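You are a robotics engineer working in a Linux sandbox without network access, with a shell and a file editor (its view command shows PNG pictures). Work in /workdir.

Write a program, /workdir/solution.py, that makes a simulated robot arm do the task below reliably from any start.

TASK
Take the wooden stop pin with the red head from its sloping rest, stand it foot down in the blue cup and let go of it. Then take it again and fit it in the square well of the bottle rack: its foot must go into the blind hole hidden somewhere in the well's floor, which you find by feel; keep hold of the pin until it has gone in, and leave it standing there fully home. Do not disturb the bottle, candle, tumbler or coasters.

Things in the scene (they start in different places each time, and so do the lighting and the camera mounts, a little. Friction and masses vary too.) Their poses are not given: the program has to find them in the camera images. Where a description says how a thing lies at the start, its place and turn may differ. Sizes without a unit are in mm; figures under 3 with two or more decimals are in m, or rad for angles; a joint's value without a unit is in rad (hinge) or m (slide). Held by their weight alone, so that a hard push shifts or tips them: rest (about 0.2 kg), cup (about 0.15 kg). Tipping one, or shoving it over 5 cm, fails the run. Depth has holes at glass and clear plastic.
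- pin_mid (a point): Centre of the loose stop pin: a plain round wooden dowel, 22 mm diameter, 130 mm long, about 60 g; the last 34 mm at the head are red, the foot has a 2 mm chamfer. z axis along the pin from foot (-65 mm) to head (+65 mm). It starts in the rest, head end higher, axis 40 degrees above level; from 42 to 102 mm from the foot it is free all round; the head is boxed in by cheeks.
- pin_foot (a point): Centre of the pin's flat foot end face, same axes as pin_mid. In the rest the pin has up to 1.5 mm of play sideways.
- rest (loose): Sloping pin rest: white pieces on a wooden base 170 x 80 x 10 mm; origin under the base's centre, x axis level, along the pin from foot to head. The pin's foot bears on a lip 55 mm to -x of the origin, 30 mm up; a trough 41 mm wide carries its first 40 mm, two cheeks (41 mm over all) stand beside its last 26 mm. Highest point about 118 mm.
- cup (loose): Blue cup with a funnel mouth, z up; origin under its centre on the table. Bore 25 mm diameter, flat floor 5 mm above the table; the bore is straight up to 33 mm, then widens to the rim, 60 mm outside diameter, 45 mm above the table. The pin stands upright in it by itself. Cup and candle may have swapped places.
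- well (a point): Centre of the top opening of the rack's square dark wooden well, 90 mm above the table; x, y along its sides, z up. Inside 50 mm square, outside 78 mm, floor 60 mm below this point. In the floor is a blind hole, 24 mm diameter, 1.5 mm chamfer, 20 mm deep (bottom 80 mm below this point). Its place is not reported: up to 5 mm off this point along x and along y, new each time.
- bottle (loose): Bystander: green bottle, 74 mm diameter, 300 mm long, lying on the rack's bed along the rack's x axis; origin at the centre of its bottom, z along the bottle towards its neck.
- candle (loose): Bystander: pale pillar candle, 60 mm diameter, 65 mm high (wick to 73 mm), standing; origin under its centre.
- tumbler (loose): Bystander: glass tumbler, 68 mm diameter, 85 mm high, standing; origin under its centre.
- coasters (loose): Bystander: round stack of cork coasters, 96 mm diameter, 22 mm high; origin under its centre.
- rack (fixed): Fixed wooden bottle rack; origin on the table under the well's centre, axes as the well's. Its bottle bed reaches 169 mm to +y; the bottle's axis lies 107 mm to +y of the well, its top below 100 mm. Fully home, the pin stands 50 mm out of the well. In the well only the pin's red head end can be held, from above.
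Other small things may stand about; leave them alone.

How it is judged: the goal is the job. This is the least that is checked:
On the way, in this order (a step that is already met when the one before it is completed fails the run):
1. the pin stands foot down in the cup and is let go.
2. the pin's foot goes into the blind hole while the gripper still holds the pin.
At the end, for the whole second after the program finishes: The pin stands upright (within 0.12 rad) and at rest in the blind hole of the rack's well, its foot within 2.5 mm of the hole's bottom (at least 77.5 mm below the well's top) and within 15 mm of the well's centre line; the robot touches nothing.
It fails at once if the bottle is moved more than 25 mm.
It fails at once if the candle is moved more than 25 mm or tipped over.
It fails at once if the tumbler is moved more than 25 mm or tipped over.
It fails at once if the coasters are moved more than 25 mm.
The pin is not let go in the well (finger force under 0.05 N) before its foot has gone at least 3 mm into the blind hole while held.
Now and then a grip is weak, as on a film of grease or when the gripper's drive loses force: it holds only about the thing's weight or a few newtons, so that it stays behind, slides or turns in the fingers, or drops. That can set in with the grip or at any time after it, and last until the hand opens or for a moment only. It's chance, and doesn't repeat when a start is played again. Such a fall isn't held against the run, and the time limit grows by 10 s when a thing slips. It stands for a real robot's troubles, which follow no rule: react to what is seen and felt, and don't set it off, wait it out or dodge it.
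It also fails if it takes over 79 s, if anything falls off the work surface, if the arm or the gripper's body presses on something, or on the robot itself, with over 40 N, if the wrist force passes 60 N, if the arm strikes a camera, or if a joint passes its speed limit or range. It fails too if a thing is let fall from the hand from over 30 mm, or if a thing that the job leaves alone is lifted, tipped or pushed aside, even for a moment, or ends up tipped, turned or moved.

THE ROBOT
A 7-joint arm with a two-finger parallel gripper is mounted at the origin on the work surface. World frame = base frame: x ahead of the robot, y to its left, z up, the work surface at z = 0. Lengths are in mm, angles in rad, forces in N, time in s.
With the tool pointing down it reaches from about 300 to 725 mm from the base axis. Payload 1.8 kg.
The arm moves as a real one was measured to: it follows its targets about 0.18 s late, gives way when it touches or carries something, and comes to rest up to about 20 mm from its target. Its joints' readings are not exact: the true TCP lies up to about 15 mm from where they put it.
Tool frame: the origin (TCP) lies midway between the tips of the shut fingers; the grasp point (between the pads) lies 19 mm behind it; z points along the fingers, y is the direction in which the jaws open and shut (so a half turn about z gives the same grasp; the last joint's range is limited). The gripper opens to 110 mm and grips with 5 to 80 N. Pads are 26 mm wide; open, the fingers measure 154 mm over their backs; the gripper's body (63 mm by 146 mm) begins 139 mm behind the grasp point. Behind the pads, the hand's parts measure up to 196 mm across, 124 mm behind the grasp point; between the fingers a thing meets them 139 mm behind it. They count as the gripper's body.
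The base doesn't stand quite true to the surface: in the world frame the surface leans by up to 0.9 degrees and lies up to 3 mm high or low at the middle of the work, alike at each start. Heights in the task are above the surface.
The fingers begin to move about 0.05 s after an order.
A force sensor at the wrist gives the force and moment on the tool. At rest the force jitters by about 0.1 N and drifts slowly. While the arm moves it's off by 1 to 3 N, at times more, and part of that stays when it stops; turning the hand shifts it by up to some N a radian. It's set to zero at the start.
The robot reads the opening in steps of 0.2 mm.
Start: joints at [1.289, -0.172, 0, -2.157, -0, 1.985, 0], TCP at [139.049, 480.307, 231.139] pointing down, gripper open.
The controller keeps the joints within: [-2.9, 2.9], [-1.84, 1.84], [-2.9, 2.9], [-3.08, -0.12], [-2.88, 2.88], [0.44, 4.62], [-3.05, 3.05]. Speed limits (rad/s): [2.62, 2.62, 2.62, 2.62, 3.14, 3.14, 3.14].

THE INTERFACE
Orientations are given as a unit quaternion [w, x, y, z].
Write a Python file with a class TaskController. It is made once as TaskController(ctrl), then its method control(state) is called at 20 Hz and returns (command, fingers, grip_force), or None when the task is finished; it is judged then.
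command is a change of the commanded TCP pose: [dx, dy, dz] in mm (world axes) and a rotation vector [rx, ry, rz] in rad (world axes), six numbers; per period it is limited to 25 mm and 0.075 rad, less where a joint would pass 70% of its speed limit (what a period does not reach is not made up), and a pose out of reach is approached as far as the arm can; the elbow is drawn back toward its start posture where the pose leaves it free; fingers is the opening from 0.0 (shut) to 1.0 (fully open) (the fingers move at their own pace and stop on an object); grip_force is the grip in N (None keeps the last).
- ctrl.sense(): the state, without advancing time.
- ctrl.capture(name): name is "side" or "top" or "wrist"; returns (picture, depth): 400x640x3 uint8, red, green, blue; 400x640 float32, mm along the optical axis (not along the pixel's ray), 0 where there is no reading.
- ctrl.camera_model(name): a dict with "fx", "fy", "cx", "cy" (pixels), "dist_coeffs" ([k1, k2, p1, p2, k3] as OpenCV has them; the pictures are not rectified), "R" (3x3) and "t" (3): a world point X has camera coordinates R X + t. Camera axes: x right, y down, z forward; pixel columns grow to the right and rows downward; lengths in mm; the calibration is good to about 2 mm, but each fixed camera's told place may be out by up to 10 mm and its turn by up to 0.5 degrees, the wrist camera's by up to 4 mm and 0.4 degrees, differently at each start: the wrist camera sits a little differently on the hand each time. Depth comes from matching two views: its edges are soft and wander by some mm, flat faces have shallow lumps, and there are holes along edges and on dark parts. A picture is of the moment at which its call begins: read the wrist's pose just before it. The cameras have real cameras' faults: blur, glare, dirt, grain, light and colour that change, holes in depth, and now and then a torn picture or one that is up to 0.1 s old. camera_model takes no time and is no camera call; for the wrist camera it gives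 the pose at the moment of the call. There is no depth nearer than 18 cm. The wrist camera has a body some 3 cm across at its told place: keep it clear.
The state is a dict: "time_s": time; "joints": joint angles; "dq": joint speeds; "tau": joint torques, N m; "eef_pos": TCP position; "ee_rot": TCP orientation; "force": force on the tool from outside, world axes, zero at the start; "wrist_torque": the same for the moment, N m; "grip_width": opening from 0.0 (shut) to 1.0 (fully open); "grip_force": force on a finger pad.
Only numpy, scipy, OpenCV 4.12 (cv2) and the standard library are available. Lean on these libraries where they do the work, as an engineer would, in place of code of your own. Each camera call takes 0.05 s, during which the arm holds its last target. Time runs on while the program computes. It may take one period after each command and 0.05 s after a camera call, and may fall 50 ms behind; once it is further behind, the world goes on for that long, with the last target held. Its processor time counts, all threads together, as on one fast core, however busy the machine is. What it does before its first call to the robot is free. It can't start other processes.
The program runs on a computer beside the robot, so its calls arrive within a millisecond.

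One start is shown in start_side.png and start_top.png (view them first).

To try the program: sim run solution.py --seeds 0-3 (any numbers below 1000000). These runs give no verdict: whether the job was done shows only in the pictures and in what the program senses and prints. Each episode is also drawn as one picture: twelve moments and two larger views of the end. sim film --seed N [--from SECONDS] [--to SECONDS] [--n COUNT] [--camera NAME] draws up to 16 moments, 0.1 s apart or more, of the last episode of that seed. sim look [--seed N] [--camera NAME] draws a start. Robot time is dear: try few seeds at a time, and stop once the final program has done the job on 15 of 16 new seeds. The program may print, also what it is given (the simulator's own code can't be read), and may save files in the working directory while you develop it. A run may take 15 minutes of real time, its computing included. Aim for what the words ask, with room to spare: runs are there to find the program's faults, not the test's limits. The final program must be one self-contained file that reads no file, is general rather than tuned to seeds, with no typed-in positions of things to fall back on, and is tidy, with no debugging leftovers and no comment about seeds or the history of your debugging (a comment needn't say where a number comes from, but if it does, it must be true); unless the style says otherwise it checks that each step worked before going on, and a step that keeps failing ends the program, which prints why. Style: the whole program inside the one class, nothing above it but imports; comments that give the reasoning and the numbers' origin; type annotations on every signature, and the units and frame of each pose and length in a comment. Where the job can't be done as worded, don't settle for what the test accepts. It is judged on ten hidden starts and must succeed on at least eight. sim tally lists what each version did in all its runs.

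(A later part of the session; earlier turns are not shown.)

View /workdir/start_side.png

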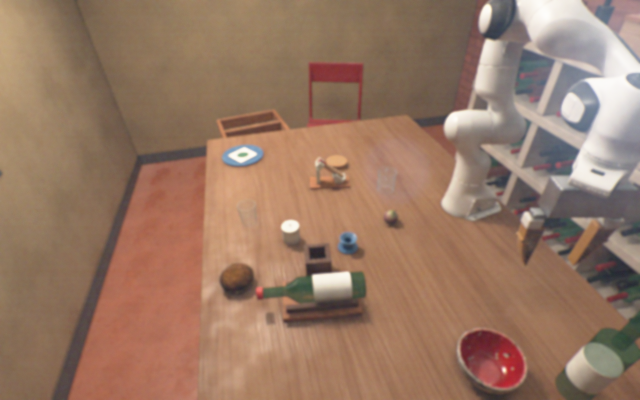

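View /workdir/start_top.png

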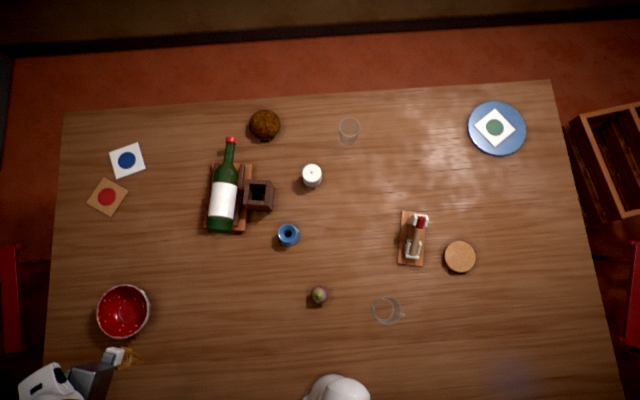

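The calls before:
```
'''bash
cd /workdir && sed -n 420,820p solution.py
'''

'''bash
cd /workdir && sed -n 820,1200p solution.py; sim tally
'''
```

```text
        self._rebase()
        self.cup_known = False
        if self.held is None:
            self.opening = max(self.opening, self.OPEN)
            yield from self._hold()
            rise = self.LOOKOUT - self._height(self.pose.pos)
        else:
            rise = self.CLEAR - self._height(self._foot())
        target = self.Pose(self.pose.pos + max(0.0, rise) * self.up, self.pose.rot)
        try:
            yield from self._move(target, speed=150)
        except self.Setback as setback:
            print(f"While backing off: {setback}.")
            self._rebase()

    # ------------------------------------------------------------------ planning

    def _plan_grasp(self, pin: Pin, view: View) -> Pose:
        """The best grasp on the pin (world) among the things that the view shows."""
        standing = pin.axis @ self.up > self.STANDING
        poses, costs = self._head_grasps(pin) if standing else self._cross_grasps(pin)
        # Obstacles (mm, world): all but the table, the pin, the hand and the stray points
        # along edges, where the height jumps by over 10 mm between pixels.
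        jump = cv2.morphologyEx(np.nan_to_num(view.height, nan=-99), cv2.MORPH_GRADIENT,
                                np.ones((2, 2), np.uint8))
        near = view.points[::2, ::2][((view.height > 6) & (jump < 10))[::2, ::2]]
        near = near[(self._gap(near, pin) > 4) & (self._height(near) < self.CLEAR)
                    & (np.linalg.norm(near - self._along(pin, 65), axis=1) < 220)]
        # The rest leaves the fingers about 10 mm, so 7 mm is all that can be asked.
        return poses[self._choose(poses, np.vstack([near, self.glass]), 7.0, costs)]

    def _head_grasps(self, pin: Pin) -> tuple[list[Pose], np.ndarray]:
        """Grasps along a standing pin (world), and their costs. The tips go 32 mm down the
        head, which leaves them 18 mm above the well when the pin is home."""
        lean = Rotation.align_vectors(pin.axis, self.up)[0]
        yaws = self._yaw(self.pose.rot) + np.radians(np.arange(-180, 180, 30))
        tips = self._along(pin, self.LENGTH - 32)  # mm, world
        return [self.Pose(tips, lean * self._attitude(yaw)) for yaw in yaws], np.zeros(len(yaws))

    def _cross_grasps(self, pin: Pin) -> tuple[list[Pose], np.ndarray]:
        """Grasps across a lying pin (world), and their costs.

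        The best is 67 mm from the foot, where the rest leaves the pin free and its weight
        has next to no lever, and at 50 degrees to it, which is upright at the rest. That
        angle is also the hand's tilt at the cup, so more is worse. The other grasps are
        for a pin that has fallen near something.
        """
        over = self._unit(self.up - (self.up @ pin.axis) * pin.axis)
        poses, costs = [], []
        for angle, station, skew in itertools.product(
                np.radians([50, 60, 70]), (67, 55, 80, 92, 105), (0.0, -0.25, 0.25)):
            z = -math.cos(angle) * pin.axis - math.sin(angle) * over
            x = math.sin(angle) * pin.axis - math.cos(angle) * over
            rot = Rotation.from_rotvec(skew * self.up) * Rotation.from_matrix(
                np.column_stack([x, np.cross(z, x), z]))
            # The tips go 14 mm past the axis, or until their corner is 2 mm off the table.
            spot = self._along(pin, station)  # mm, world
            room = self._height(spot) - 2.0 - 12.5 * abs(x @ self.up)
            past = min(14.0, room / abs(z @ self.up))
            poses.append(self.Pose(spot + past * rot.apply([0, 0, 1]), rot))
            costs.append(0.6 * (angle - math.radians(50)) + abs(station - 67) / 100 + abs(skew)
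                         + 0.3 * max(0.0, 3.0 - past))
        return poses, np.array(costs)

    def _backed(self, pose: Pose) -> Pose:
        """pose drawn back 50 mm along the fingers, from where the hand comes in."""
        return self.Pose(pose.pos + pose.rot.apply([0.0, 0.0, -50.0]), pose.rot)

    def _choose(self, poses: list[Pose], obstacles: np.ndarray, margin: float,
                costs: np.ndarray | float = 0.0) -> int:
        """Index of the pose that best keeps margin (mm) from obstacles (mm, world), keeps
        the joints off their limits and needs little turning; costs add to that."""
        obstacles = obstacles[np.linalg.norm(obstacles - poses[0].pos, axis=1) < 300]
        turn = np.array([abs(self._yaw_at(p) - self._yaw_at(self.pose)) for p in poses])
        costs = costs + 0.1 * turn
        best, best_cost = None, math.inf
        for index in np.argsort(costs):
            if costs[index] >= best_cost:
                break
            room = self._room(poses[index], obstacles)
            cost = costs[index] + 2 * max(0.0, 1 - room / margin)
            if room < 2.0 or cost >= best_cost:  # 2 mm is about the hand's accuracy
                continue
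            # The hand must also reach the place from which it comes down.
            start = self._above(self._backed(poses[index]))
            slack = min(self._joint_slack(poses[index]), self._joint_slack(start))
            cost += 2 * max(0.0, 1 - slack / 0.4)  # 0.4 rad allow for the elbow's drift
            if slack > 0.08 and cost < best_cost:
                best, best_cost = int(index), cost
        if best is None:
            raise self.Setback("there is no room for the hand")
        return best

    def _room(self, pose: Pose, obstacles: np.ndarray) -> float:
        """Least distance (mm) from the hand, opened to OPEN, to obstacles (mm, world)."""
        x, y, z = ((obstacles - pose.pos) @ pose.rot.as_matrix()).T  # mm, tool frame
        x, y = abs(x), abs(y)
        back = self.OPEN / 2 + np.clip(2 - 0.45 * z, 2, 43)  # the fingers taper to their tips
        # Boxes round the fingers and the gripper's body, sized from the robot's description,
        # and a generous one round the camera and the wrist.
        boxes = ((x - 13, np.maximum(y - back, self.RADIUS - y), z),
                 (x - 32, y - 98, z + 140), (x - 100, y - 60, z + 200))
        return min(float(np.linalg.norm(np.maximum(box, 0), axis=0).min(initial=1e3))
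                   for box in boxes)

    def _joint_slack(self, pose: Pose) -> float:
        """How far (rad) the joints are from a limit or a singular posture at pose."""
        bearing = math.atan2(pose.pos[1], pose.pos[0])
        # Joint 3 stays at 0, where the controller draws the elbow.
        joints = np.array([bearing, 0.0, 0.0, -2.1, 0.0, 2.1, bearing - self._yaw_at(pose)])
        for _ in range(20):
            frames = self._frames(joints)
            error = self._twist(self._tcp(frames), pose)
            if np.linalg.norm(error) < 2e-3:
                # The arm is stretched out at joint 4 = -0.47. Toward joint 6 = pi, joints 5
                # and 7 line up and must swing fast: unwelcome, but not ruled out.
                wrist = max(0.1, min(2.8 - joints[5], 1.7 - abs(joints[4])))
                return min(np.min([joints - self.LIMITS[0], self.LIMITS[1] - joints]),
                           -0.7 - joints[3], wrist)
            jacobian = self._jacobian(frames, self.TOOL) * [1, 1, 0, 1, 1, 1, 1]
            step = jacobian.T @ np.linalg.solve(jacobian @ jacobian.T + 1e-3 * np.eye(6), error)
            joints += step / max(1.0, abs(step).max() / 0.4)
        return -1.0

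    def _upright(self, place: np.ndarray, height: float, yaw: float) -> Pose:
        """The pose that holds the pin upright, foot height (mm) over place (mm, world)."""
        rot = self._attitude(yaw) * Rotation.align_vectors([0.0, 0.0, -1.0], self.held.axis)[0]
        foot = place + (height - self._height(place)) * self.up
        return self.Pose(foot - rot.apply(self._along(self.held, 0)), rot)

    def _attitude(self, yaw: float) -> Rotation:
        """The hand pointing square at the table, its x axis (the camera's side) at yaw."""
        lean = Rotation.from_rotvec(np.cross([0.0, 0.0, 1.0], self.up))
        return lean * Rotation.from_euler("ZX", [yaw, math.pi])

    # ------------------------------------------------------------------ motion

    def _look(self, point: np.ndarray, yaw: float) -> Steps:
        """Returns a wrist view from over point (mm, world), with the hand at yaw."""
        rot = self._attitude(yaw)
        # A held pin may hang by as little as 15 mm of its length (heights, mm).
        height = self.LOOKOUT if self.held is None else self.CLEAR - 15 + self.LENGTH
        pos = point + (height - self._height(point)) * self.up - rot.apply(self.CAMERA * [1, 1, 0])
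        reach = math.hypot(*pos[:2])  # mm from the base axis; keep well inside 300 to 725
        pos[:2] *= np.clip(reach, 330, 680) / reach
        yield from self._travel(self.Pose(pos, rot))
        yield from self._hold()
        view = self._view("wrist")
        self.up, self.level = view.up, view.level
        return view

    def _travel(self, target: Pose) -> Steps:
        """Goes to target, staying above everything until it is over it."""
        above = self._above(target)
        if (abs(target.rot.apply([0, 0, 1]) @ self.up) < math.cos(0.5)
                and abs(self._yaw_at(target) - self._yaw_at(self.pose)) > 0.35):
            # Turn first and tilt after: tilting while the hand still faces away from the
            # base would swing the wrist through its singular posture.
            upright = self.Pose(above.pos, self._attitude(self._yaw(target.rot)))
            yield from self._move(upright, settle=30.0)
        if above is not target:
            yield from self._move(above)
        yield from self._move(target)

    def _above(self, pose: Pose) -> Pose:
        """pose, raised if need be until the finger tips clear everything."""
        shortfall = self.CLEAR - self._height(pose.pos)
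        return pose if shortfall < 15 else self.Pose(pose.pos + shortfall * self.up, pose.rot)

    def _move(self, target: Pose, speed: float = 250.0, settle: float = 6.0) -> Steps:
        """Moves straight to target at speed (mm/s), until the TCP is within settle (mm)."""
        start, tare = self.path[-1], self.force
        # Yaw is turned apart from tilt, so that joint 7 never takes the way past its stop.
        first, last = self._yaw_at(start), self._yaw_at(target)
        base = Rotation.from_euler("z", -first) * start.rot
        tilt = (Rotation.from_euler("z", -last) * target.rot * base.inv()).as_rotvec()
        turn = math.hypot(last - first, np.linalg.norm(tilt))  # made at 1 rad/s
        periods = 20 * (0.3 + max(np.linalg.norm(target.pos - start.pos) / speed, turn))

        def pose_at(period: float) -> TaskController.Pose:
            share = (1 - math.cos(math.pi * min(1.0, period / periods))) / 2
            rot = (Rotation.from_euler("z", first + share * (last - first))
                   * Rotation.from_rotvec(share * tilt) * base)
            return self.Pose(start.pos + share * (target.pos - start.pos), rot)

        clock = 0.0
        while clock < periods + 30:
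            # Slow down where the joints would have to hurry: the hand strays if they do.
            travel = self._joint_travel(self._twist(self.path[-1], pose_at(clock + 1)))
            clock += 1 / np.clip((travel / self.JOINT_STEP).max(), 1.0, 5.0)
            yield self._servo(pose_at(clock))
            # Motion alone upsets the sensor by up to 3 N, at times more.
            if np.linalg.norm(self.force - tare) > 10:
                raise self.Setback("the hand bumped into something")
            # The arm arrives about four periods after its reference.
            error = self._twist(self.pose, target)
            miss = 1000 * np.linalg.norm(error[:3])
            if clock > periods + 3 and miss < settle:
                return
            if clock > periods + 7 and miss > 3:
                # The servo should have closed in by now. The controller's target is not
                # where it was thought to be, as happens when it cuts a command short.
                self.command = self._shifted(self.command, -0.12 * error)
        if miss > settle + 4:
            raise self.Setback("the hand did not reach its place")

    def _joint_travel(self, step: np.ndarray) -> np.ndarray:
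        """How far (rad) each joint's target goes for a step (m, rad, world) of the command."""
        inverse = np.linalg.pinv(self._jacobian(self.frames, self.TOOL), 0.02)
        lead = inverse @ self._twist(self.reported, self.command)  # rad the targets are ahead
        jacobian = self._jacobian(self._frames(self.joints + lead), self.TOOL)
        return abs(np.linalg.pinv(jacobian, 0.02) @ step)

    def _hold(self, periods: int = 4) -> Steps:
        """Leaves the command alone; four periods still the arm and outlast a stale picture."""
        for _ in range(periods):
            self._check_held()
            yield np.zeros(6), self.opening / 110, self.GRIP

    def _rebase(self) -> None:
        """Makes the present pose the reference, so that the arm stops pressing."""
        self.path.extend([self.pose] * 6)
        self.trim = np.clip(self.trim, -0.5, 0.5)

    def _check_held(self) -> None:
        """Raises a setback if the fingers have shut on nothing or have lost touch."""
        self.untouched = self.untouched + 1 if self.pad_force < 0.05 else 0
        if self.held is not None and (self.width < 9 or self.untouched > 8):
            # Near where it was gripped it has likely stayed behind; else it must be sought.
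            if math.hypot(*(self.pose.pos - self.pin.head)[:2]) > 70:
                self.pin = None
            self.held = None
            raise self.Setback("the pin slipped out of the fingers")

    def _servo(self, reference: Pose, push: float | None = None,
               drag: np.ndarray | None = None) -> Command:
        """One period of tracking reference (world).

        Friction would leave the soft arm up to 8 mm short, so the command is offset by
        just what makes its springs supply the missing torques. With push (N) the height
        is left free and the hand presses down; drag (N, world) is the sideways force on
        the pin's foot, most of which is cancelled so that the foot keeps to its path.
        The gains were tuned on a model of the arm built from the constants above.
        """
        self._check_held()
        self.path.append(reference)
        jacobian = self._jacobian(self.frames, self.TOOL)
        flange = self._jacobian(self.frames, self.FLANGE)
        inverse = np.linalg.pinv(jacobian, 0.02)
        # The arm should now be where the reference was 4.4 periods ago (m, rad).
        error = (self._twist(self.pose, self.path[1])
                 - 0.4 * self._twist(self.path[0], self.path[1]))
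        velocity = 20 * self._twist(self.path[2], self.path[3])
        torque = 2.0 * flange[2]  # the arm sags as under 2 N at the flange
        if push is not None:
            error[:3] -= (error[:3] @ self.up) * self.up
            velocity[:3] -= (velocity[:3] @ self.up) * self.up
            lever = (self._foot() - self.pose.pos) / 1000  # m, world
            force = -push * self.up - 0.7 * drag
            torque += jacobian.T @ np.r_[force, np.cross(lever, force)]
        lag, rate = inverse @ error, inverse @ velocity
        if abs(rate).max() < 0.15:  # integrate only when slow: at speed the lag is dynamic
            self.trim = np.clip(self.trim + 0.045 * np.clip(lag / 0.003, -1, 1), -1.5, 1.5)
        # Cancelling somewhat less than all the friction keeps the arm from hunting.
        sliding = np.clip(rate / 0.035 + lag / self.FRICTION_BAND, -1, 1)
        torque += self.FRICTION * (0.83 * sliding + self.trim)
        spring = self.JOINT_SPRING + flange.T @ self.FLANGE_SPRING @ flange
        cap = np.repeat([0.005, 0.02], 3)  # m, rad
        offset = (jacobian @ np.linalg.solve(spring, torque) + 0.4 * np.clip(error, -cap, cap)
                  + self._twist(self.pose, self.reported))
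        step = self._twist(self.command, self._shifted(reference, offset))
        # Stay inside the controller's limits per period (25 mm, 0.075 rad, 0.09 rad a joint),
        # so that its target stays known.
        step /= max(1.0, np.linalg.norm(step[:3]) / 0.024, np.linalg.norm(step[3:]) / 0.072,
                    self._joint_travel(step).max() / 0.08)
        self.command = self._shifted(self.command, step)
        return np.r_[1000 * step[:3], step[3:]], self.opening / 110, self.GRIP

    def _read(self, state: dict[str, Any]) -> None:
        """Takes in the robot's state: the TCP as reported, and as it truly is (world)."""
        self.reported = self.Pose(np.array(state["eef_pos"], float),
                                  Rotation.from_quat(state["ee_rot"], scalar_first=True))
        self.joints = state["joints"] + self.JOINT_OFFSET  # rad
        self.frames = self._frames(self.joints)
        self.pose = self._tcp(self.frames)
        self.force = np.array(state["force"], float)  # N, world
        self.width = 110 * state["grip_width"]  # mm
        self.pad_force = state["grip_force"]  # N

    # ------------------------------------------------------------------ seeing

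    def _view(self, name: str) -> View:
        """Takes a picture, puts its points in the world frame and finds the table."""
        self._read(self.ctrl.sense())
        model = self.ctrl.camera_model(name)
        picture, depth = self.ctrl.capture(name)
        if name not in self.rays:
            matrix = np.array([[model["fx"], 0, model["cx"]], [0, model["fy"], model["cy"]],
                               [0, 0, 1]])
            self.lens[name] = matrix, np.array(model["dist_coeffs"], float)
            pixels = np.dstack(np.meshgrid(np.arange(640), np.arange(400))).astype(np.float32)
            flat = cv2.undistortPoints(pixels.reshape(-1, 1, 2), *self.lens[name])
            self.rays[name] = np.dstack([flat.reshape(400, 640, 2), np.ones_like(depth)])
        axes = np.array(model["R"], float)
        eye = -axes.T @ model["t"]  # mm, world
        if name == "wrist":  # its model rests on the joints' readings: use the true hand
            mend = self.pose.rot * self.reported.rot.inv()
            eye = (self.pose.pos + mend.apply(eye - self.reported.pos)
                   + self.pose.rot.apply(self.mount))
            axes = axes @ mend.as_matrix().T
        depth = np.where(depth > 0, depth, np.nan)
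        points = cv2.transform(self.rays[name] * depth[..., None], np.c_[axes.T, eye])

        # The table is the plane that most points within 35 mm of z = 0 share.
        sample = points[::5, ::5].reshape(-1, 3).astype(float)
        sample = sample[abs(sample[:, 2]) < 35]
        if len(sample) < 300:
            raise self.Setback("the table is not in the picture")
        terms = np.c_[sample[:, :2], np.ones(len(sample))]
        plane = np.array([0.0, 0.0, np.median(sample[:, 2])])
        for gate in (15, 8, 4, 3, 3):  # mm; the top camera's depth scatters by 1.6 mm
            kept = abs(sample[:, 2] - terms @ plane) < gate
            plane = np.linalg.lstsq(terms[kept], sample[kept, 2], rcond=None)[0]
        up = self._unit(np.r_[-plane[:2], 1.0])
        level = float(plane[2] * up[2])

        # Wood runs evenly from red through green to blue; the head lacks green.
        smooth = cv2.GaussianBlur(picture.astype(np.float32), (0, 0), 1.0)
        redness = cv2.transform(smooth, np.array([[1.0, -2.0, 1.0]])) / (smooth[..., 0] + 20)
        return self.View(redness, points, cv2.transform(points, np.r_[up, -level][None]),
                         up, level, eye, axes, name)

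    def _project(self, view: View, points: np.ndarray) -> np.ndarray:
        """Pixels (column, row) of points (mm, world)."""
        return cv2.projectPoints(points.reshape(-1, 1, 3), cv2.Rodrigues(view.axes)[0],
                                 -view.axes @ view.eye, *self.lens[view.name])[0][:, 0]

    def _focal(self, view: View) -> float:
        """The focal length (pixels)."""
        return float(self.lens[view.name][0][0, 0])

    def _sample(self, view: View, points: np.ndarray) -> tuple[np.ndarray, np.ndarray]:
        """Rows and columns of the pixels nearest to where points (mm, world) appear."""
        columns, rows = np.clip(np.rint(self._project(view, points)), 0, [639, 399]).astype(int).T
        return rows, columns

    def _calibrate_mount(self) -> None:
        """Finds how the wrist camera sits from the open fingers, whose shape is known."""
        points = self._view("wrist").points[190:300].reshape(-1, 3)
        x, y, z = ((points - self.pose.pos) @ self.pose.rot.as_matrix()).T  # mm, tool frame
        errors = []
        for side in (-1, 1):
            finger = ((abs(x) < 25) & (abs(side * y - self.width / 2 - 7) < 18)
                      & (z > -60) & (z < 10))
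            pad = finger & (abs(x) < 6) & (z > -35) & (z < -8)
            if pad.sum() > 20:  # glare can blank one of them
                # The fingers measure 24 mm across in the depth; the camera sees the +x face.
                errors.append([np.percentile(x[finger], 90) - 12.0,
                               np.median(y[pad]) - side * self.width / 2, 0.0])
        if not errors:
            raise self.Setback("the wrist camera does not see the fingers")
        self.mount -= np.mean(errors, axis=0)

    def _relief(self, view: View) -> np.ndarray:
        """Height map (mm) of a view; NaN where nothing was seen."""
        seen = view.height < 150  # higher than that is the robot
        cells = np.rint((view.points[seen][:, :2] - self.CORNER) / self.CELL).astype(int)
        inside = ((cells >= 0) & (cells < self.CELLS)).all(axis=1)
        relief = np.full(self.CELLS, -np.inf, np.float32)
        np.maximum.at(relief, tuple(cells[inside].T), view.height[seen][inside])
        return np.where(np.isfinite(relief), relief, np.nan)

    def _match(self, view: View, relief: np.ndarray, kind: str,
               near: np.ndarray | None = None) -> tuple[np.ndarray, float]:
        """Finds a thing by its shape, as glare can wipe out colours; near (mm, world)
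        narrows the search. Returns its origin on the table (mm, world) and its yaw."""
        # Probes (x, y, least and greatest height; mm, the thing's frame), from the task's
        # sizes. The first lies at the point that is tried on each candidate cell.
        def ring(radius: float, low: float, high: float) -> list[tuple[float, ...]]:
            return [(radius * math.cos(a), radius * math.sin(a), low, high)
                    for a in np.arange(16) * math.tau / 16]

        def square(half: float, low: float, high: float) -> list[tuple[float, ...]]:
            return [(x, y, low, high) for t in (-0.7, -0.35, 0, 0.35, 0.7)
                    for s in (-half, half) for x, y in ((s, t * half), (t * half, s))]

        if kind == "cup":
            probes = (ring(23, 39, 49)[:1] + ring(23, 39, 49) + ring(17, 33, 44)
                      + ring(6, 0, 30) + ring(39, -9, 12))
            yaws = np.zeros(1)
        elif kind == "well":
            probes = ([(32, 0, 84, 96)] + square(30, 84, 96) + square(35, 84, 96)
                      + square(15, 0, 78) + square(48, -9, 70))
            yaws = np.radians(np.arange(-42, 48, 6))
        else:  # the pin's back rises at 40 degrees; the base shows on either side
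            probes = ([(30, 0, 106, 125)] + [(30, y, 100, 123) for y in (-15, 15)]
                      + [(x, y, 0.84 * x + 82, 0.84 * x + 97)
                         for x in range(-55, 30, 6) for y in (-3, 3)]
                      + [(x, y, 5, 16) for x in range(-75, 80, 15) for y in (-31, 31)])
            yaws = np.radians(np.arange(-180, 180, 6))
        x, y, low, high = np.array(probes, float).T
```

```text
        x, y, low, high = np.array(probes, float).T
        cells = np.argwhere((relief > low[0]) & (relief < high[0]))
        if near is not None:
            cells = cells[np.linalg.norm(self.CORNER + self.CELL * cells - near[:2], axis=1) < 90]
        padded = np.pad(relief, 40, constant_values=np.nan)
        best = (0.0, np.zeros(2), 0.0)
        for yaw in yaws if len(cells) else ():
            turned = np.c_[x - x[0], y] @ Rotation.from_euler("z", yaw).as_matrix()[:2, :2].T
            spots = cells[:, None] + np.rint(turned / self.CELL).astype(int) + 40
            heights = padded[spots[..., 0], spots[..., 1]]
            # A probe in a shadow counts a little; the others must fit.
            scores = (((heights > low) & (heights < high)) + 0.4 * np.isnan(heights)).mean(axis=1)
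            if scores.max() > best[0]:
                spot = self.CORNER + self.CELL * cells[scores.argmax()]
                best = (scores.max(), spot - x[0] * np.array([math.cos(yaw), math.sin(yaw)]), yaw)
        score, origin, yaw = best
        if score < 0.65:  # the right thing scores over 0.8, others up to 0.6
            raise self.Setback(f"the {kind} is not to be seen")
        return np.r_[origin, (view.level - view.up[:2] @ origin) / view.up[2]], float(yaw)

    def _clutter(self, top: View) -> tuple[np.ndarray, np.ndarray]:
        """Points (mm, world) on solid things over 50 mm tall, and points where glass may be."""
        height = top.height[::2, ::2]
        solids = top.points[::2, ::2][(height > 50) & (height < 150)]
        # Glass leaves wide holes in the depth; take it to be as tall as the tumbler, 85 mm.
        holes = cv2.morphologyEx(np.isnan(top.height).astype(np.uint8), cv2.MORPH_OPEN,
                                 np.ones((6, 6), np.uint8))
        rays = self.rays["top"][::2, ::2][holes[::2, ::2] > 0] @ top.axes
        rays /= (rays @ top.up)[:, None]
        glass = [top.eye + rays * (top.level + rise - top.eye @ top.up) for rise in (15, 50, 85)]
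        return solids, np.vstack(glass)

    def _fit_station(self, view: View, guess: np.ndarray, radius: float,
                     band: tuple[float, float], extra: list[float],
                     misfit: Callable[..., np.ndarray]) -> np.ndarray | None:
        """Refines a station's origin (mm, world) on the points within radius (mm) of guess
        whose heights lie in band (mm). misfit takes their level offsets from the origin,
        their heights and further parameters, which start as extra, and gives mm."""
        inside = (view.height > band[0]) & (view.height < band[1])
        heights = view.height[inside].astype(float)
        offsets = (view.points[inside] - heights[:, None] * view.up - guess)[:, :2]
        kept = np.linalg.norm(offsets, axis=1) < radius
        offsets, heights = offsets[kept], heights[kept]
        if len(heights) < 400:  # a close view gives about 2000
            return None

        def residuals(p: np.ndarray) -> np.ndarray:
            return misfit(offsets - p[:2], heights, *p[2:])

        fit = least_squares(residuals, [0.0, 0.0, *extra], loss="cauchy", x_scale="jac",
                            max_nfev=25)
        if np.median(abs(fit.fun)) > 1.2:  # mm, a little over the depth's scatter
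            return None
        return guess + np.r_[fit.x[:2], -view.up[:2] @ fit.x[:2]]

    def _measure_cup(self, view: View) -> np.ndarray:
        """The cup's origin (mm, world), from its funnel."""
        def misfit(offsets: np.ndarray, heights: np.ndarray) -> np.ndarray:
            radius = np.linalg.norm(offsets, axis=1)
            # The funnel's section as the wrist camera measures it; then the rim's edge.
            return (0.77 * abs(heights - np.interp(radius, [12.5, 25.5], [34.0, 45.0]))
                    + np.maximum(radius - 30, 0))

        guess, _ = self._match(view, self._relief(view), "cup", self.cup)
        cup = self._fit_station(view, guess, 35, (33, 49), [], misfit)
        if cup is None:
            raise self.Setback("the cup cannot be measured")
        return cup

    def _measure_well(self, view: View) -> np.ndarray:
        """The point of the table under the well's centre (mm, world), from its rim."""
        def misfit(offsets: np.ndarray, _: np.ndarray, turn: float) -> np.ndarray:
            local = offsets @ Rotation.from_euler("z", turn).as_matrix()[:2, :2]
            return np.maximum(abs(abs(local).max(axis=1) - 32) - 5.5, 0)  # rim: 25 to 39 mm

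        guess, yaw = self._match(view, self._relief(view), "well", self.well)
        well = self._fit_station(view, guess, 62, (86, 95), [yaw], misfit)
        if well is None:
            raise self.Setback("the well cannot be measured")
        return well

    def _head_patches(self, view: View) -> Generator[np.ndarray, None, None]:
        """Yields the pixels (column, row) of patches that may be the pin's head."""
        # Glare can whiten a standing pin's top, but no other thing ends 125 to 165 mm up.
        for mask in (view.redness > 0.4, abs(view.height - 145) < 20, view.redness > 0.28,
                     view.redness > 0.18):
            closed = cv2.morphologyEx(mask.astype(np.uint8), cv2.MORPH_CLOSE,
                                      np.ones((3, 3), np.uint8))
            _, labels, boxes, _ = cv2.connectedComponentsWithStats(closed)
            for label in np.argsort(-boxes[:, 4])[:12]:
                left, top, width, height, area = boxes[label]
                if label > 0 and area >= 20 and max(width, height) < 130:
                    box = np.s_[top:top + height, left:left + width]
                    rows, columns = np.nonzero(labels[box] == label)
                    yield np.c_[columns + left, rows + top]

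    def _detect_pin(self, view: View) -> Pin | None:
        """The loose pin (world), however it lies: a head with a shaft behind it."""
        # Directions about 6 degrees apart (Fibonacci sphere), the head at most a little down.
        rise = np.linspace(-0.5, 1.0, 900)
        spin = np.arange(900) * math.pi * (3 - math.sqrt(5))
        axes = np.c_[np.sqrt(1 - rise ** 2)[:, None] * np.c_[np.cos(spin), np.sin(spin)], rise]
        for patch in self._head_patches(view):
            points = view.points[patch[:, 1], patch[:, 0]]
            points = points[np.isfinite(points[:, 0])]
            if len(points) < 8:
                continue
            face = np.median(points, axis=0).astype(float)
            area = len(patch) * ((face - view.eye) @ view.axes[2] / self._focal(view)) ** 2
            centre = face + 9 * self._unit(face - view.eye)  # of the red part, mm, world
            # The head shows 380 to 840 mm^2, less what glare or its neighbours take.
            if not (150 < area < 1400 and 5 < centre @ view.up - view.level < 160):
                continue
            # The right direction finds the pin's surface just in front of its axis.
            tried = axes[(centre - 113 * axes) @ view.up - view.level > -8]
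            stations = centre - tried[:, None] * np.array([25, 40, 55, 70, 85, 100])[:, None]
            seen = view.points[self._sample(view, stations)].reshape(stations.shape)
            ahead = (np.linalg.norm(stations - view.eye, axis=2)
                     - np.linalg.norm(seen - view.eye, axis=2))
            off_axis = np.linalg.norm(np.cross(seen - centre, tried[:, None]), axis=2)
            hits = (ahead > 4) & (off_axis < self.RADIUS + 4)
            # A shaft hidden behind its own head counts for less than one that is seen.
            scores = (hits * np.where(ahead < 28, 1.0, 0.65) - (ahead < 0)
                      + 0.3 * np.isnan(ahead)).mean(axis=1)
            if scores.max() > 0.55:
                axis = self._unit(tried[scores > scores.max() - 0.01].mean(axis=0))
                if axis @ view.up > math.cos(0.3):  # little shaft shows: upright is likeliest
                    axis = view.up
                pin = self._fit_pin(view, self.Pin(centre + self.RED / 2 * axis, axis), False)
                if pin is not None:
                    return pin
        return None

    def _watch_grip(self) -> None:
        """Measures the held pin anew and notes whether it has moved in the fingers."""
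        pin = self._see_held()
        # The measurement repeats to about 1 mm at the foot, and the pads creep a little.
        if np.linalg.norm(self._along(pin, 0) - self._along(self.held, 0)) > 5:
            self.faults += 1
        self.held = pin

    def _see_held(self) -> Pin:
        """The held pin (tool frame) as the wrist camera sees it."""
        # A picture may be torn, so try again; last, for a head lost in glare, by depth alone.
        for by_colour in (True, True, False):
            view = self._view("wrist")
            self._check_held()
            for guess in self._held_guesses(view):
                pin = self._fit_pin(view, self._to_world(guess), True, by_colour)
                # To be held it must reach the pads, round a point 12 mm behind the tips.
                pads = self.pose.pos + self.pose.rot.apply([0.0, 0.0, -12.0])
                if pin is not None and self._gap(pads[None], pin)[0] < 9:
                    return self._to_tool(pin)
        raise self.Setback("the held pin cannot be made out")

    def _held_guesses(self, view: View) -> Generator[Pin, None, None]:
        """Yields where the held pin may be (tool frame), the likeliest first."""
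        yield self.held
        # It has moved far. The head's width gives its distance, and the shaft must still
        # pass between the pads.
        for patch in self._head_patches(view):
            distance = 2 * self.RADIUS * self._focal(view) / (np.ptp(patch[:, 0]) + 1)  # mm
            ray = self.rays["wrist"][patch[:, 1], patch[:, 0]].mean(axis=0) @ view.axes
            centre = self.pose.rot.inv().apply(view.eye + distance * ray - self.pose.pos)
            if abs(centre[1]) < 10 and np.linalg.norm(centre) < 130:
                for tilt in (math.atan2(centre[0], -14 - centre[2]), 0.0, 0.4, -0.4, 0.8):
                    axis = np.array([math.sin(tilt), 0.0, -math.cos(tilt)])
                    yield self.Pin(centre * [1, 0, 1] + self.RED / 2 * axis, axis)
                return

    def _head_outline(self, view: View, pin: Pin) -> np.ndarray | None:
        """Pixels (column, row) of the convex hull of the red patch at the pin's head."""
        centre = self._along(pin, self.LENGTH - self.RED / 2)
        pixel = self._project(view, centre)[0]
        scale = self._focal(view) / max((centre - view.eye) @ view.axes[2], 80)  # px/mm
        left, top = np.maximum(pixel - 34 * scale, 0).astype(int)
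        right, bottom = np.maximum(pixel + 34 * scale, 0).astype(int)
        redness = view.redness[top:bottom, left:right]
        rows, columns = np.indices(redness.shape)
        core = np.hypot(columns + left - pixel[0], rows + top - pixel[1]) < 10 * scale
        if core.sum() < 10:
            return None
        # Half way from the surroundings to the head puts a blurred edge in its true place.
        head, ground = np.percentile(redness[core], 70), np.percentile(redness, 40)
        if head - ground < 0.08:
            return None
        mask = cv2.morphologyEx((redness > (head + ground) / 2).astype(np.uint8), cv2.MORPH_OPEN,
                                np.ones((3, 3), np.uint8))
        labels = cv2.connectedComponents(mask)[1]
        # A highlight can split the patch, so take every piece that reaches its core.
        rows, columns = np.nonzero(np.isin(labels, labels[core]) & (mask > 0))
        if len(rows) < 10:
            return None
        return cv2.convexHull(np.c_[columns + left, rows + top].astype(np.int32))[:, 0]

    def _fit_pin(self, view: View, guess: Pin, held: bool, by_colour: bool = True) -> Pin | None:
        """Refines guess (world) on the view; None if the pin is not there.

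        The depth gives the shaft. The head's end comes from the depth too if its face is
        seen, and otherwise (nearer than 18 cm, or turned away) from the red outline;
        without by_colour it then stays as guessed.
        """
        scale = self._focal(view) / np.linalg.norm(guess.head - view.eye)  # px/mm
        ends = self._project(view, np.array([guess.head, self._along(guess, 0)]))
        left, top = np.clip(ends.min(axis=0) - 35 * scale, 0, 640).astype(int)
        right, bottom = np.clip(ends.max(axis=0) + 35 * scale, 0, 640).astype(int)
        box = np.s_[top:bottom, left:right]
        cloud = view.points[box][view.height[box] > 5].astype(float)  # mm, world
        jaws = self.pose.rot.apply([0, 1, 0])
        if held:  # leave out the fingers
            cloud = cloud[abs((cloud - self.pose.pos) @ jaws) < 8]
        elif self._height(guess.head) > self.WELL_RIM + 25:  # or the well's walls round it
            cloud = cloud[(self._height(cloud) > self.WELL_RIM + 4)
                          | (np.linalg.norm((cloud - self.well)[:, :2], axis=1) > 60)]
        across = jaws if held else self._unit(np.cross(guess.axis, [0.3, 1.0, 0.1]))
        sides = np.array([across, np.cross(guess.axis, across)])
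        angles = np.arange(16) * math.tau / 16
        circle = np.c_[np.cos(angles), np.sin(angles)]

        def placed(p: np.ndarray) -> TaskController.Pin:
            """p: the head's shift, then the sideways shift of a point 100 mm down (mm)."""
            return self.Pin(guess.head + p[:3], self._unit(guess.axis + p[3:] @ sides / 100))

        def outline_misfit(pin: TaskController.Pin) -> np.ndarray:
            """How far (mm) the head would stick out of its outline, in 16 directions."""
            first = self._unit(np.cross(pin.axis, sides[0]))
            rim = pin.head + self.RADIUS * circle @ np.array([first, np.cross(pin.axis, first)])
            pixels = self._project(view, np.vstack([rim, rim - self.RED * pin.axis]))
            excess = ((pixels @ circle.T).max(axis=0) - (outline @ circle.T).max(axis=0)) / scale
            return np.where(excess > 0, 0.5 * excess, excess)  # glare eats into the outline

        def residuals(p: np.ndarray) -> np.ndarray:
            pin = placed(p)
            parts = [self._gap(points, pin), 0.03 * p]  # the guess only breaks ties
            if outline is not None:
                parts.append(2 * outline_misfit(pin))
            if held:  # the pads keep the axis near their middle plane
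                parts.append((np.array([pin.head, self._along(pin, 50)]) - self.pose.pos) @ jaws)
            return np.concatenate(parts)

        p = np.zeros(5)
        for gate in (10.0, 8.0, 5.0, 2.5):  # mm: only points this near the pin are used
            pin = placed(p)
            # Points well inside the radius can only be on the end face, however far it slid.
            along = (cloud - pin.head) @ pin.axis
            face = along[(np.linalg.norm(np.cross(cloud - pin.head, pin.axis), axis=1) < 7)
                         & (abs(along) < 40)]
            outline = None
            if len(face) > 50 * scale ** 2 and np.ptp(np.percentile(face, [20, 80])) < 4:
                p[:3] += np.median(face) * pin.axis
            elif by_colour and (outline := self._head_outline(view, pin)) is None:
                return None
            points = cloud[abs(self._gap(cloud, placed(p))) < gate]
            points = points[::max(1, len(points) // 200)]
            p = least_squares(residuals, p, loss="cauchy", max_nfev=12, ftol=2e-3).x

        pin = placed(p)
        tolerance = 0.6 + 0.5 / scale  # mm; the depth gets rougher with distance
        if (len(points) < 40 or np.median(abs(self._gap(points, pin))) > tolerance
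                or outline is not None and np.median(abs(outline_misfit(pin))) > tolerance + 0.3):
            return None
        return pin if self._shaft_is_there(view, pin, held) else None

    def _shaft_is_there(self, view: View, pin: Pin, held: bool) -> bool:
        """Tells the pin (world) from other reddish things, such as the rack's boards."""
        marks = np.arange(8, 128, 3)  # mm from the foot
        stations = np.array([self._along(pin, mark) for mark in marks])
        pixels = self._sample(view, stations)
        seen, redness = view.points[pixels], view.redness[pixels]
        # It must be above the table and hide what is behind it.
        beyond = (np.linalg.norm(seen - view.eye, axis=1)
                  > np.linalg.norm(stations - view.eye, axis=1))
        if beyond.sum() > 3 or (stations @ view.up).min() - view.level < 5:
            return False
        if held or pin.axis @ view.up > self.STANDING:  # fingers, cup or well may hide it
            return True
        # A lying pin is in plain view, and its head much redder than its shaft.
        wood = marks < self.LENGTH - self.RED
        return bool(np.mean(abs(self._gap(seen[wood], pin)) < 3) > 0.4
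                    and np.percentile(redness[~wood], 70) - np.median(redness[wood]) > 0.15)

    # ------------------------------------------------------------------ geometry

    def _stands_at(self, pin: Pin, place: np.ndarray, floor: float) -> bool:
        """Whether the pin (world) stands at place (mm, world) on a floor that high (mm)."""
        offset = self._along(pin, 65) - place
        # The wrist camera gets the head's height to 0.5 mm and the tilt to 0.03 rad.
        return bool(pin.axis @ self.up > math.cos(0.1)
                    and abs((pin.head - place) @ self.up - self.LENGTH - floor) < 2
                    and np.linalg.norm(np.cross(offset, self.up)) < 18)

    def _gap(self, points: np.ndarray, pin: Pin) -> np.ndarray:
        """Signed distances (mm) of points from the pin's surface, both in one frame."""
        offsets = points - self._along(pin, self.LENGTH / 2)
        along = offsets @ pin.axis
        side = np.linalg.norm(offsets - along[:, None] * pin.axis, axis=1) - self.RADIUS
        end = abs(along) - self.LENGTH / 2
        return (np.hypot(np.maximum(side, 0), np.maximum(end, 0))
                + np.minimum(np.maximum(side, end), 0))

    def _along(self, pin: Pin, station: float) -> np.ndarray:
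        """The point of the axis station (mm) from the foot, in the frame the pin is given in."""
        return pin.head - (self.LENGTH - station) * pin.axis

    def _foot(self) -> np.ndarray:
        """The held pin's foot (mm, world)."""
        return self._along(self._to_world(self.held), 0)

    def _height(self, points: np.ndarray) -> np.ndarray | float:
        """Heights (mm) of points (mm, world) above the table."""
        return points @ self.up - self.level

    def _to_tool(self, pin: Pin) -> Pin:
        """From the world frame to the tool frame."""
        back = self.pose.rot.inv()
        return self.Pin(back.apply(pin.head - self.pose.pos), back.apply(pin.axis))

    def _to_world(self, pin: Pin) -> Pin:
        """From the tool frame to the world frame."""
        rot = self.pose.rot
        return self.Pin(self.pose.pos + rot.apply(pin.head), rot.apply(pin.axis))

    def _yaw(self, rot: Rotation) -> float:
        """The hand's heading, read off its y axis, which stays nearly level."""
        jaws = rot.apply([0, 1, 0])
        return math.atan2(jaws[0], -jaws[1])

    def _yaw_at(self, pose: Pose) -> float:
        """The hand's heading, counted within the turn that joint 7 covers at that place."""
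        bearing = math.atan2(pose.pos[1], pose.pos[0])
        return bearing + math.remainder(self._yaw(pose.rot) - bearing, math.tau)

    def _frames(self, joints: np.ndarray) -> np.ndarray:
        """The seven links' frames (4x4, mm, world)."""
        frames = [np.eye(4)]
        for (a, d, sine), angle in zip(self.LINKS, joints):
            cosine, c, s = 1 - abs(sine), math.cos(angle), math.sin(angle)
            frames.append(frames[-1] @ [[c, -s, 0, a], [s * cosine, c * cosine, -sine, -sine * d],
                                        [s * sine, c * sine, cosine, cosine * d], [0, 0, 0, 1]])
        return np.array(frames[1:])

    def _tcp(self, frames: np.ndarray) -> Pose:
        """The TCP's pose (world) for the links' frames."""
        last = frames[-1]
        return self.Pose(last[:3, 3] + self.TOOL * last[:3, 2], Rotation.from_matrix(last[:3, :3]))

    @staticmethod
    def _jacobian(frames: np.ndarray, reach: float) -> np.ndarray:
        """Joint rates to the twist (m, rad, world) of the point reach (mm) past joint 7."""
        axes, origins = frames[:, :3, 2], frames[:, :3, 3]
        levers = (origins[-1] + reach * axes[-1] - origins) / 1000  # m, world
        return np.vstack([np.cross(axes, levers).T, axes.T])

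    @staticmethod
    def _twist(start: Pose, end: Pose) -> np.ndarray:
        """Shift (m) and turn (rad) from start to end, world axes."""
        return np.r_[(end.pos - start.pos) / 1000, (end.rot * start.rot.inv()).as_rotvec()]

    def _shifted(self, pose: Pose, twist: np.ndarray) -> Pose:
        """pose moved by a shift (m) and a turn (rad), world axes."""
        return self.Pose(pose.pos + 1000 * twist[:3], Rotation.from_rotvec(twist[3:]) * pose.rot)

    @staticmethod
    def _unit(vector: np.ndarray) -> np.ndarray:
        """vector scaled to length 1."""
        return vector / max(np.linalg.norm(vector), 1e-9)
versions 1-1: 1 runs
version 2, dev/grab.py: 24 runs, on seeds 0-23; peak wrist force 0 N, highest fall 0 mm, largest shift of a thing to be left alone 0 mm
version 3, dev/ident.py: 1 runs, on seeds 1; peak wrist force 1 N, highest fall 0 mm, largest shift of a thing to be left alone 0 mm
version 4, dev/p2.py: 5 runs, on seeds 2,6,8,11,18; peak wrist force 2 N, highest fall 0 mm, largest shift of a thing to be left alone 0 mm
version 5, dev/dbg.py: 1 runs, on seeds 0; peak wrist force 5 N, highest fall 0 mm, largest shift of a thing to be left alone 0 mm
version 6, dev/dbg.py: 3 runs, on seeds 0,3,8; peak wrist force 8 N, highest fall 0 mm, largest shift of a thing to be left alone 2 mm
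version 7, dev/dbg.py: 6 runs, on seeds 1-2,11,16,18,23; peak wrist force 8 N, highest fall 0 mm, largest shift of a thing to be left alone 1 mm
version 8, dev/dbg.py: 4 runs, on seeds 4-7; peak wrist force 7 N, highest fall 90 mm, largest shift of a thing to be left alone 3 mm
version 9, dev/dbg.py: 4 runs, on seeds 5,9-10,12; peak wrist force 9 N, highest fall 125 mm, largest shift of a thing to be left alone 1 mm
version 10, dev/dbg.py: 4 runs, on seeds 13-15,17; peak wrist force 9 N, highest fall 69 mm, largest shift of a thing to be left alone 1 mm
version 11, dev/dbg.py: 3 runs, on seeds 19-21; peak wrist force 6 N, highest fall 81 mm, largest shift of a thing to be left alone 4 mm
version 12, dev/dbg.py: 3 runs, on seeds 19-21; peak wrist force 8 N, highest fall 0 mm, largest shift of a thing to be left alone 0 mm
version 13, dev/dbg.py: 2 runs, on seeds 19-20; peak wrist force 8 N, highest fall 95 mm, largest shift of a thing to be left alone 0 mm
The program as it stands hasn't run.
```

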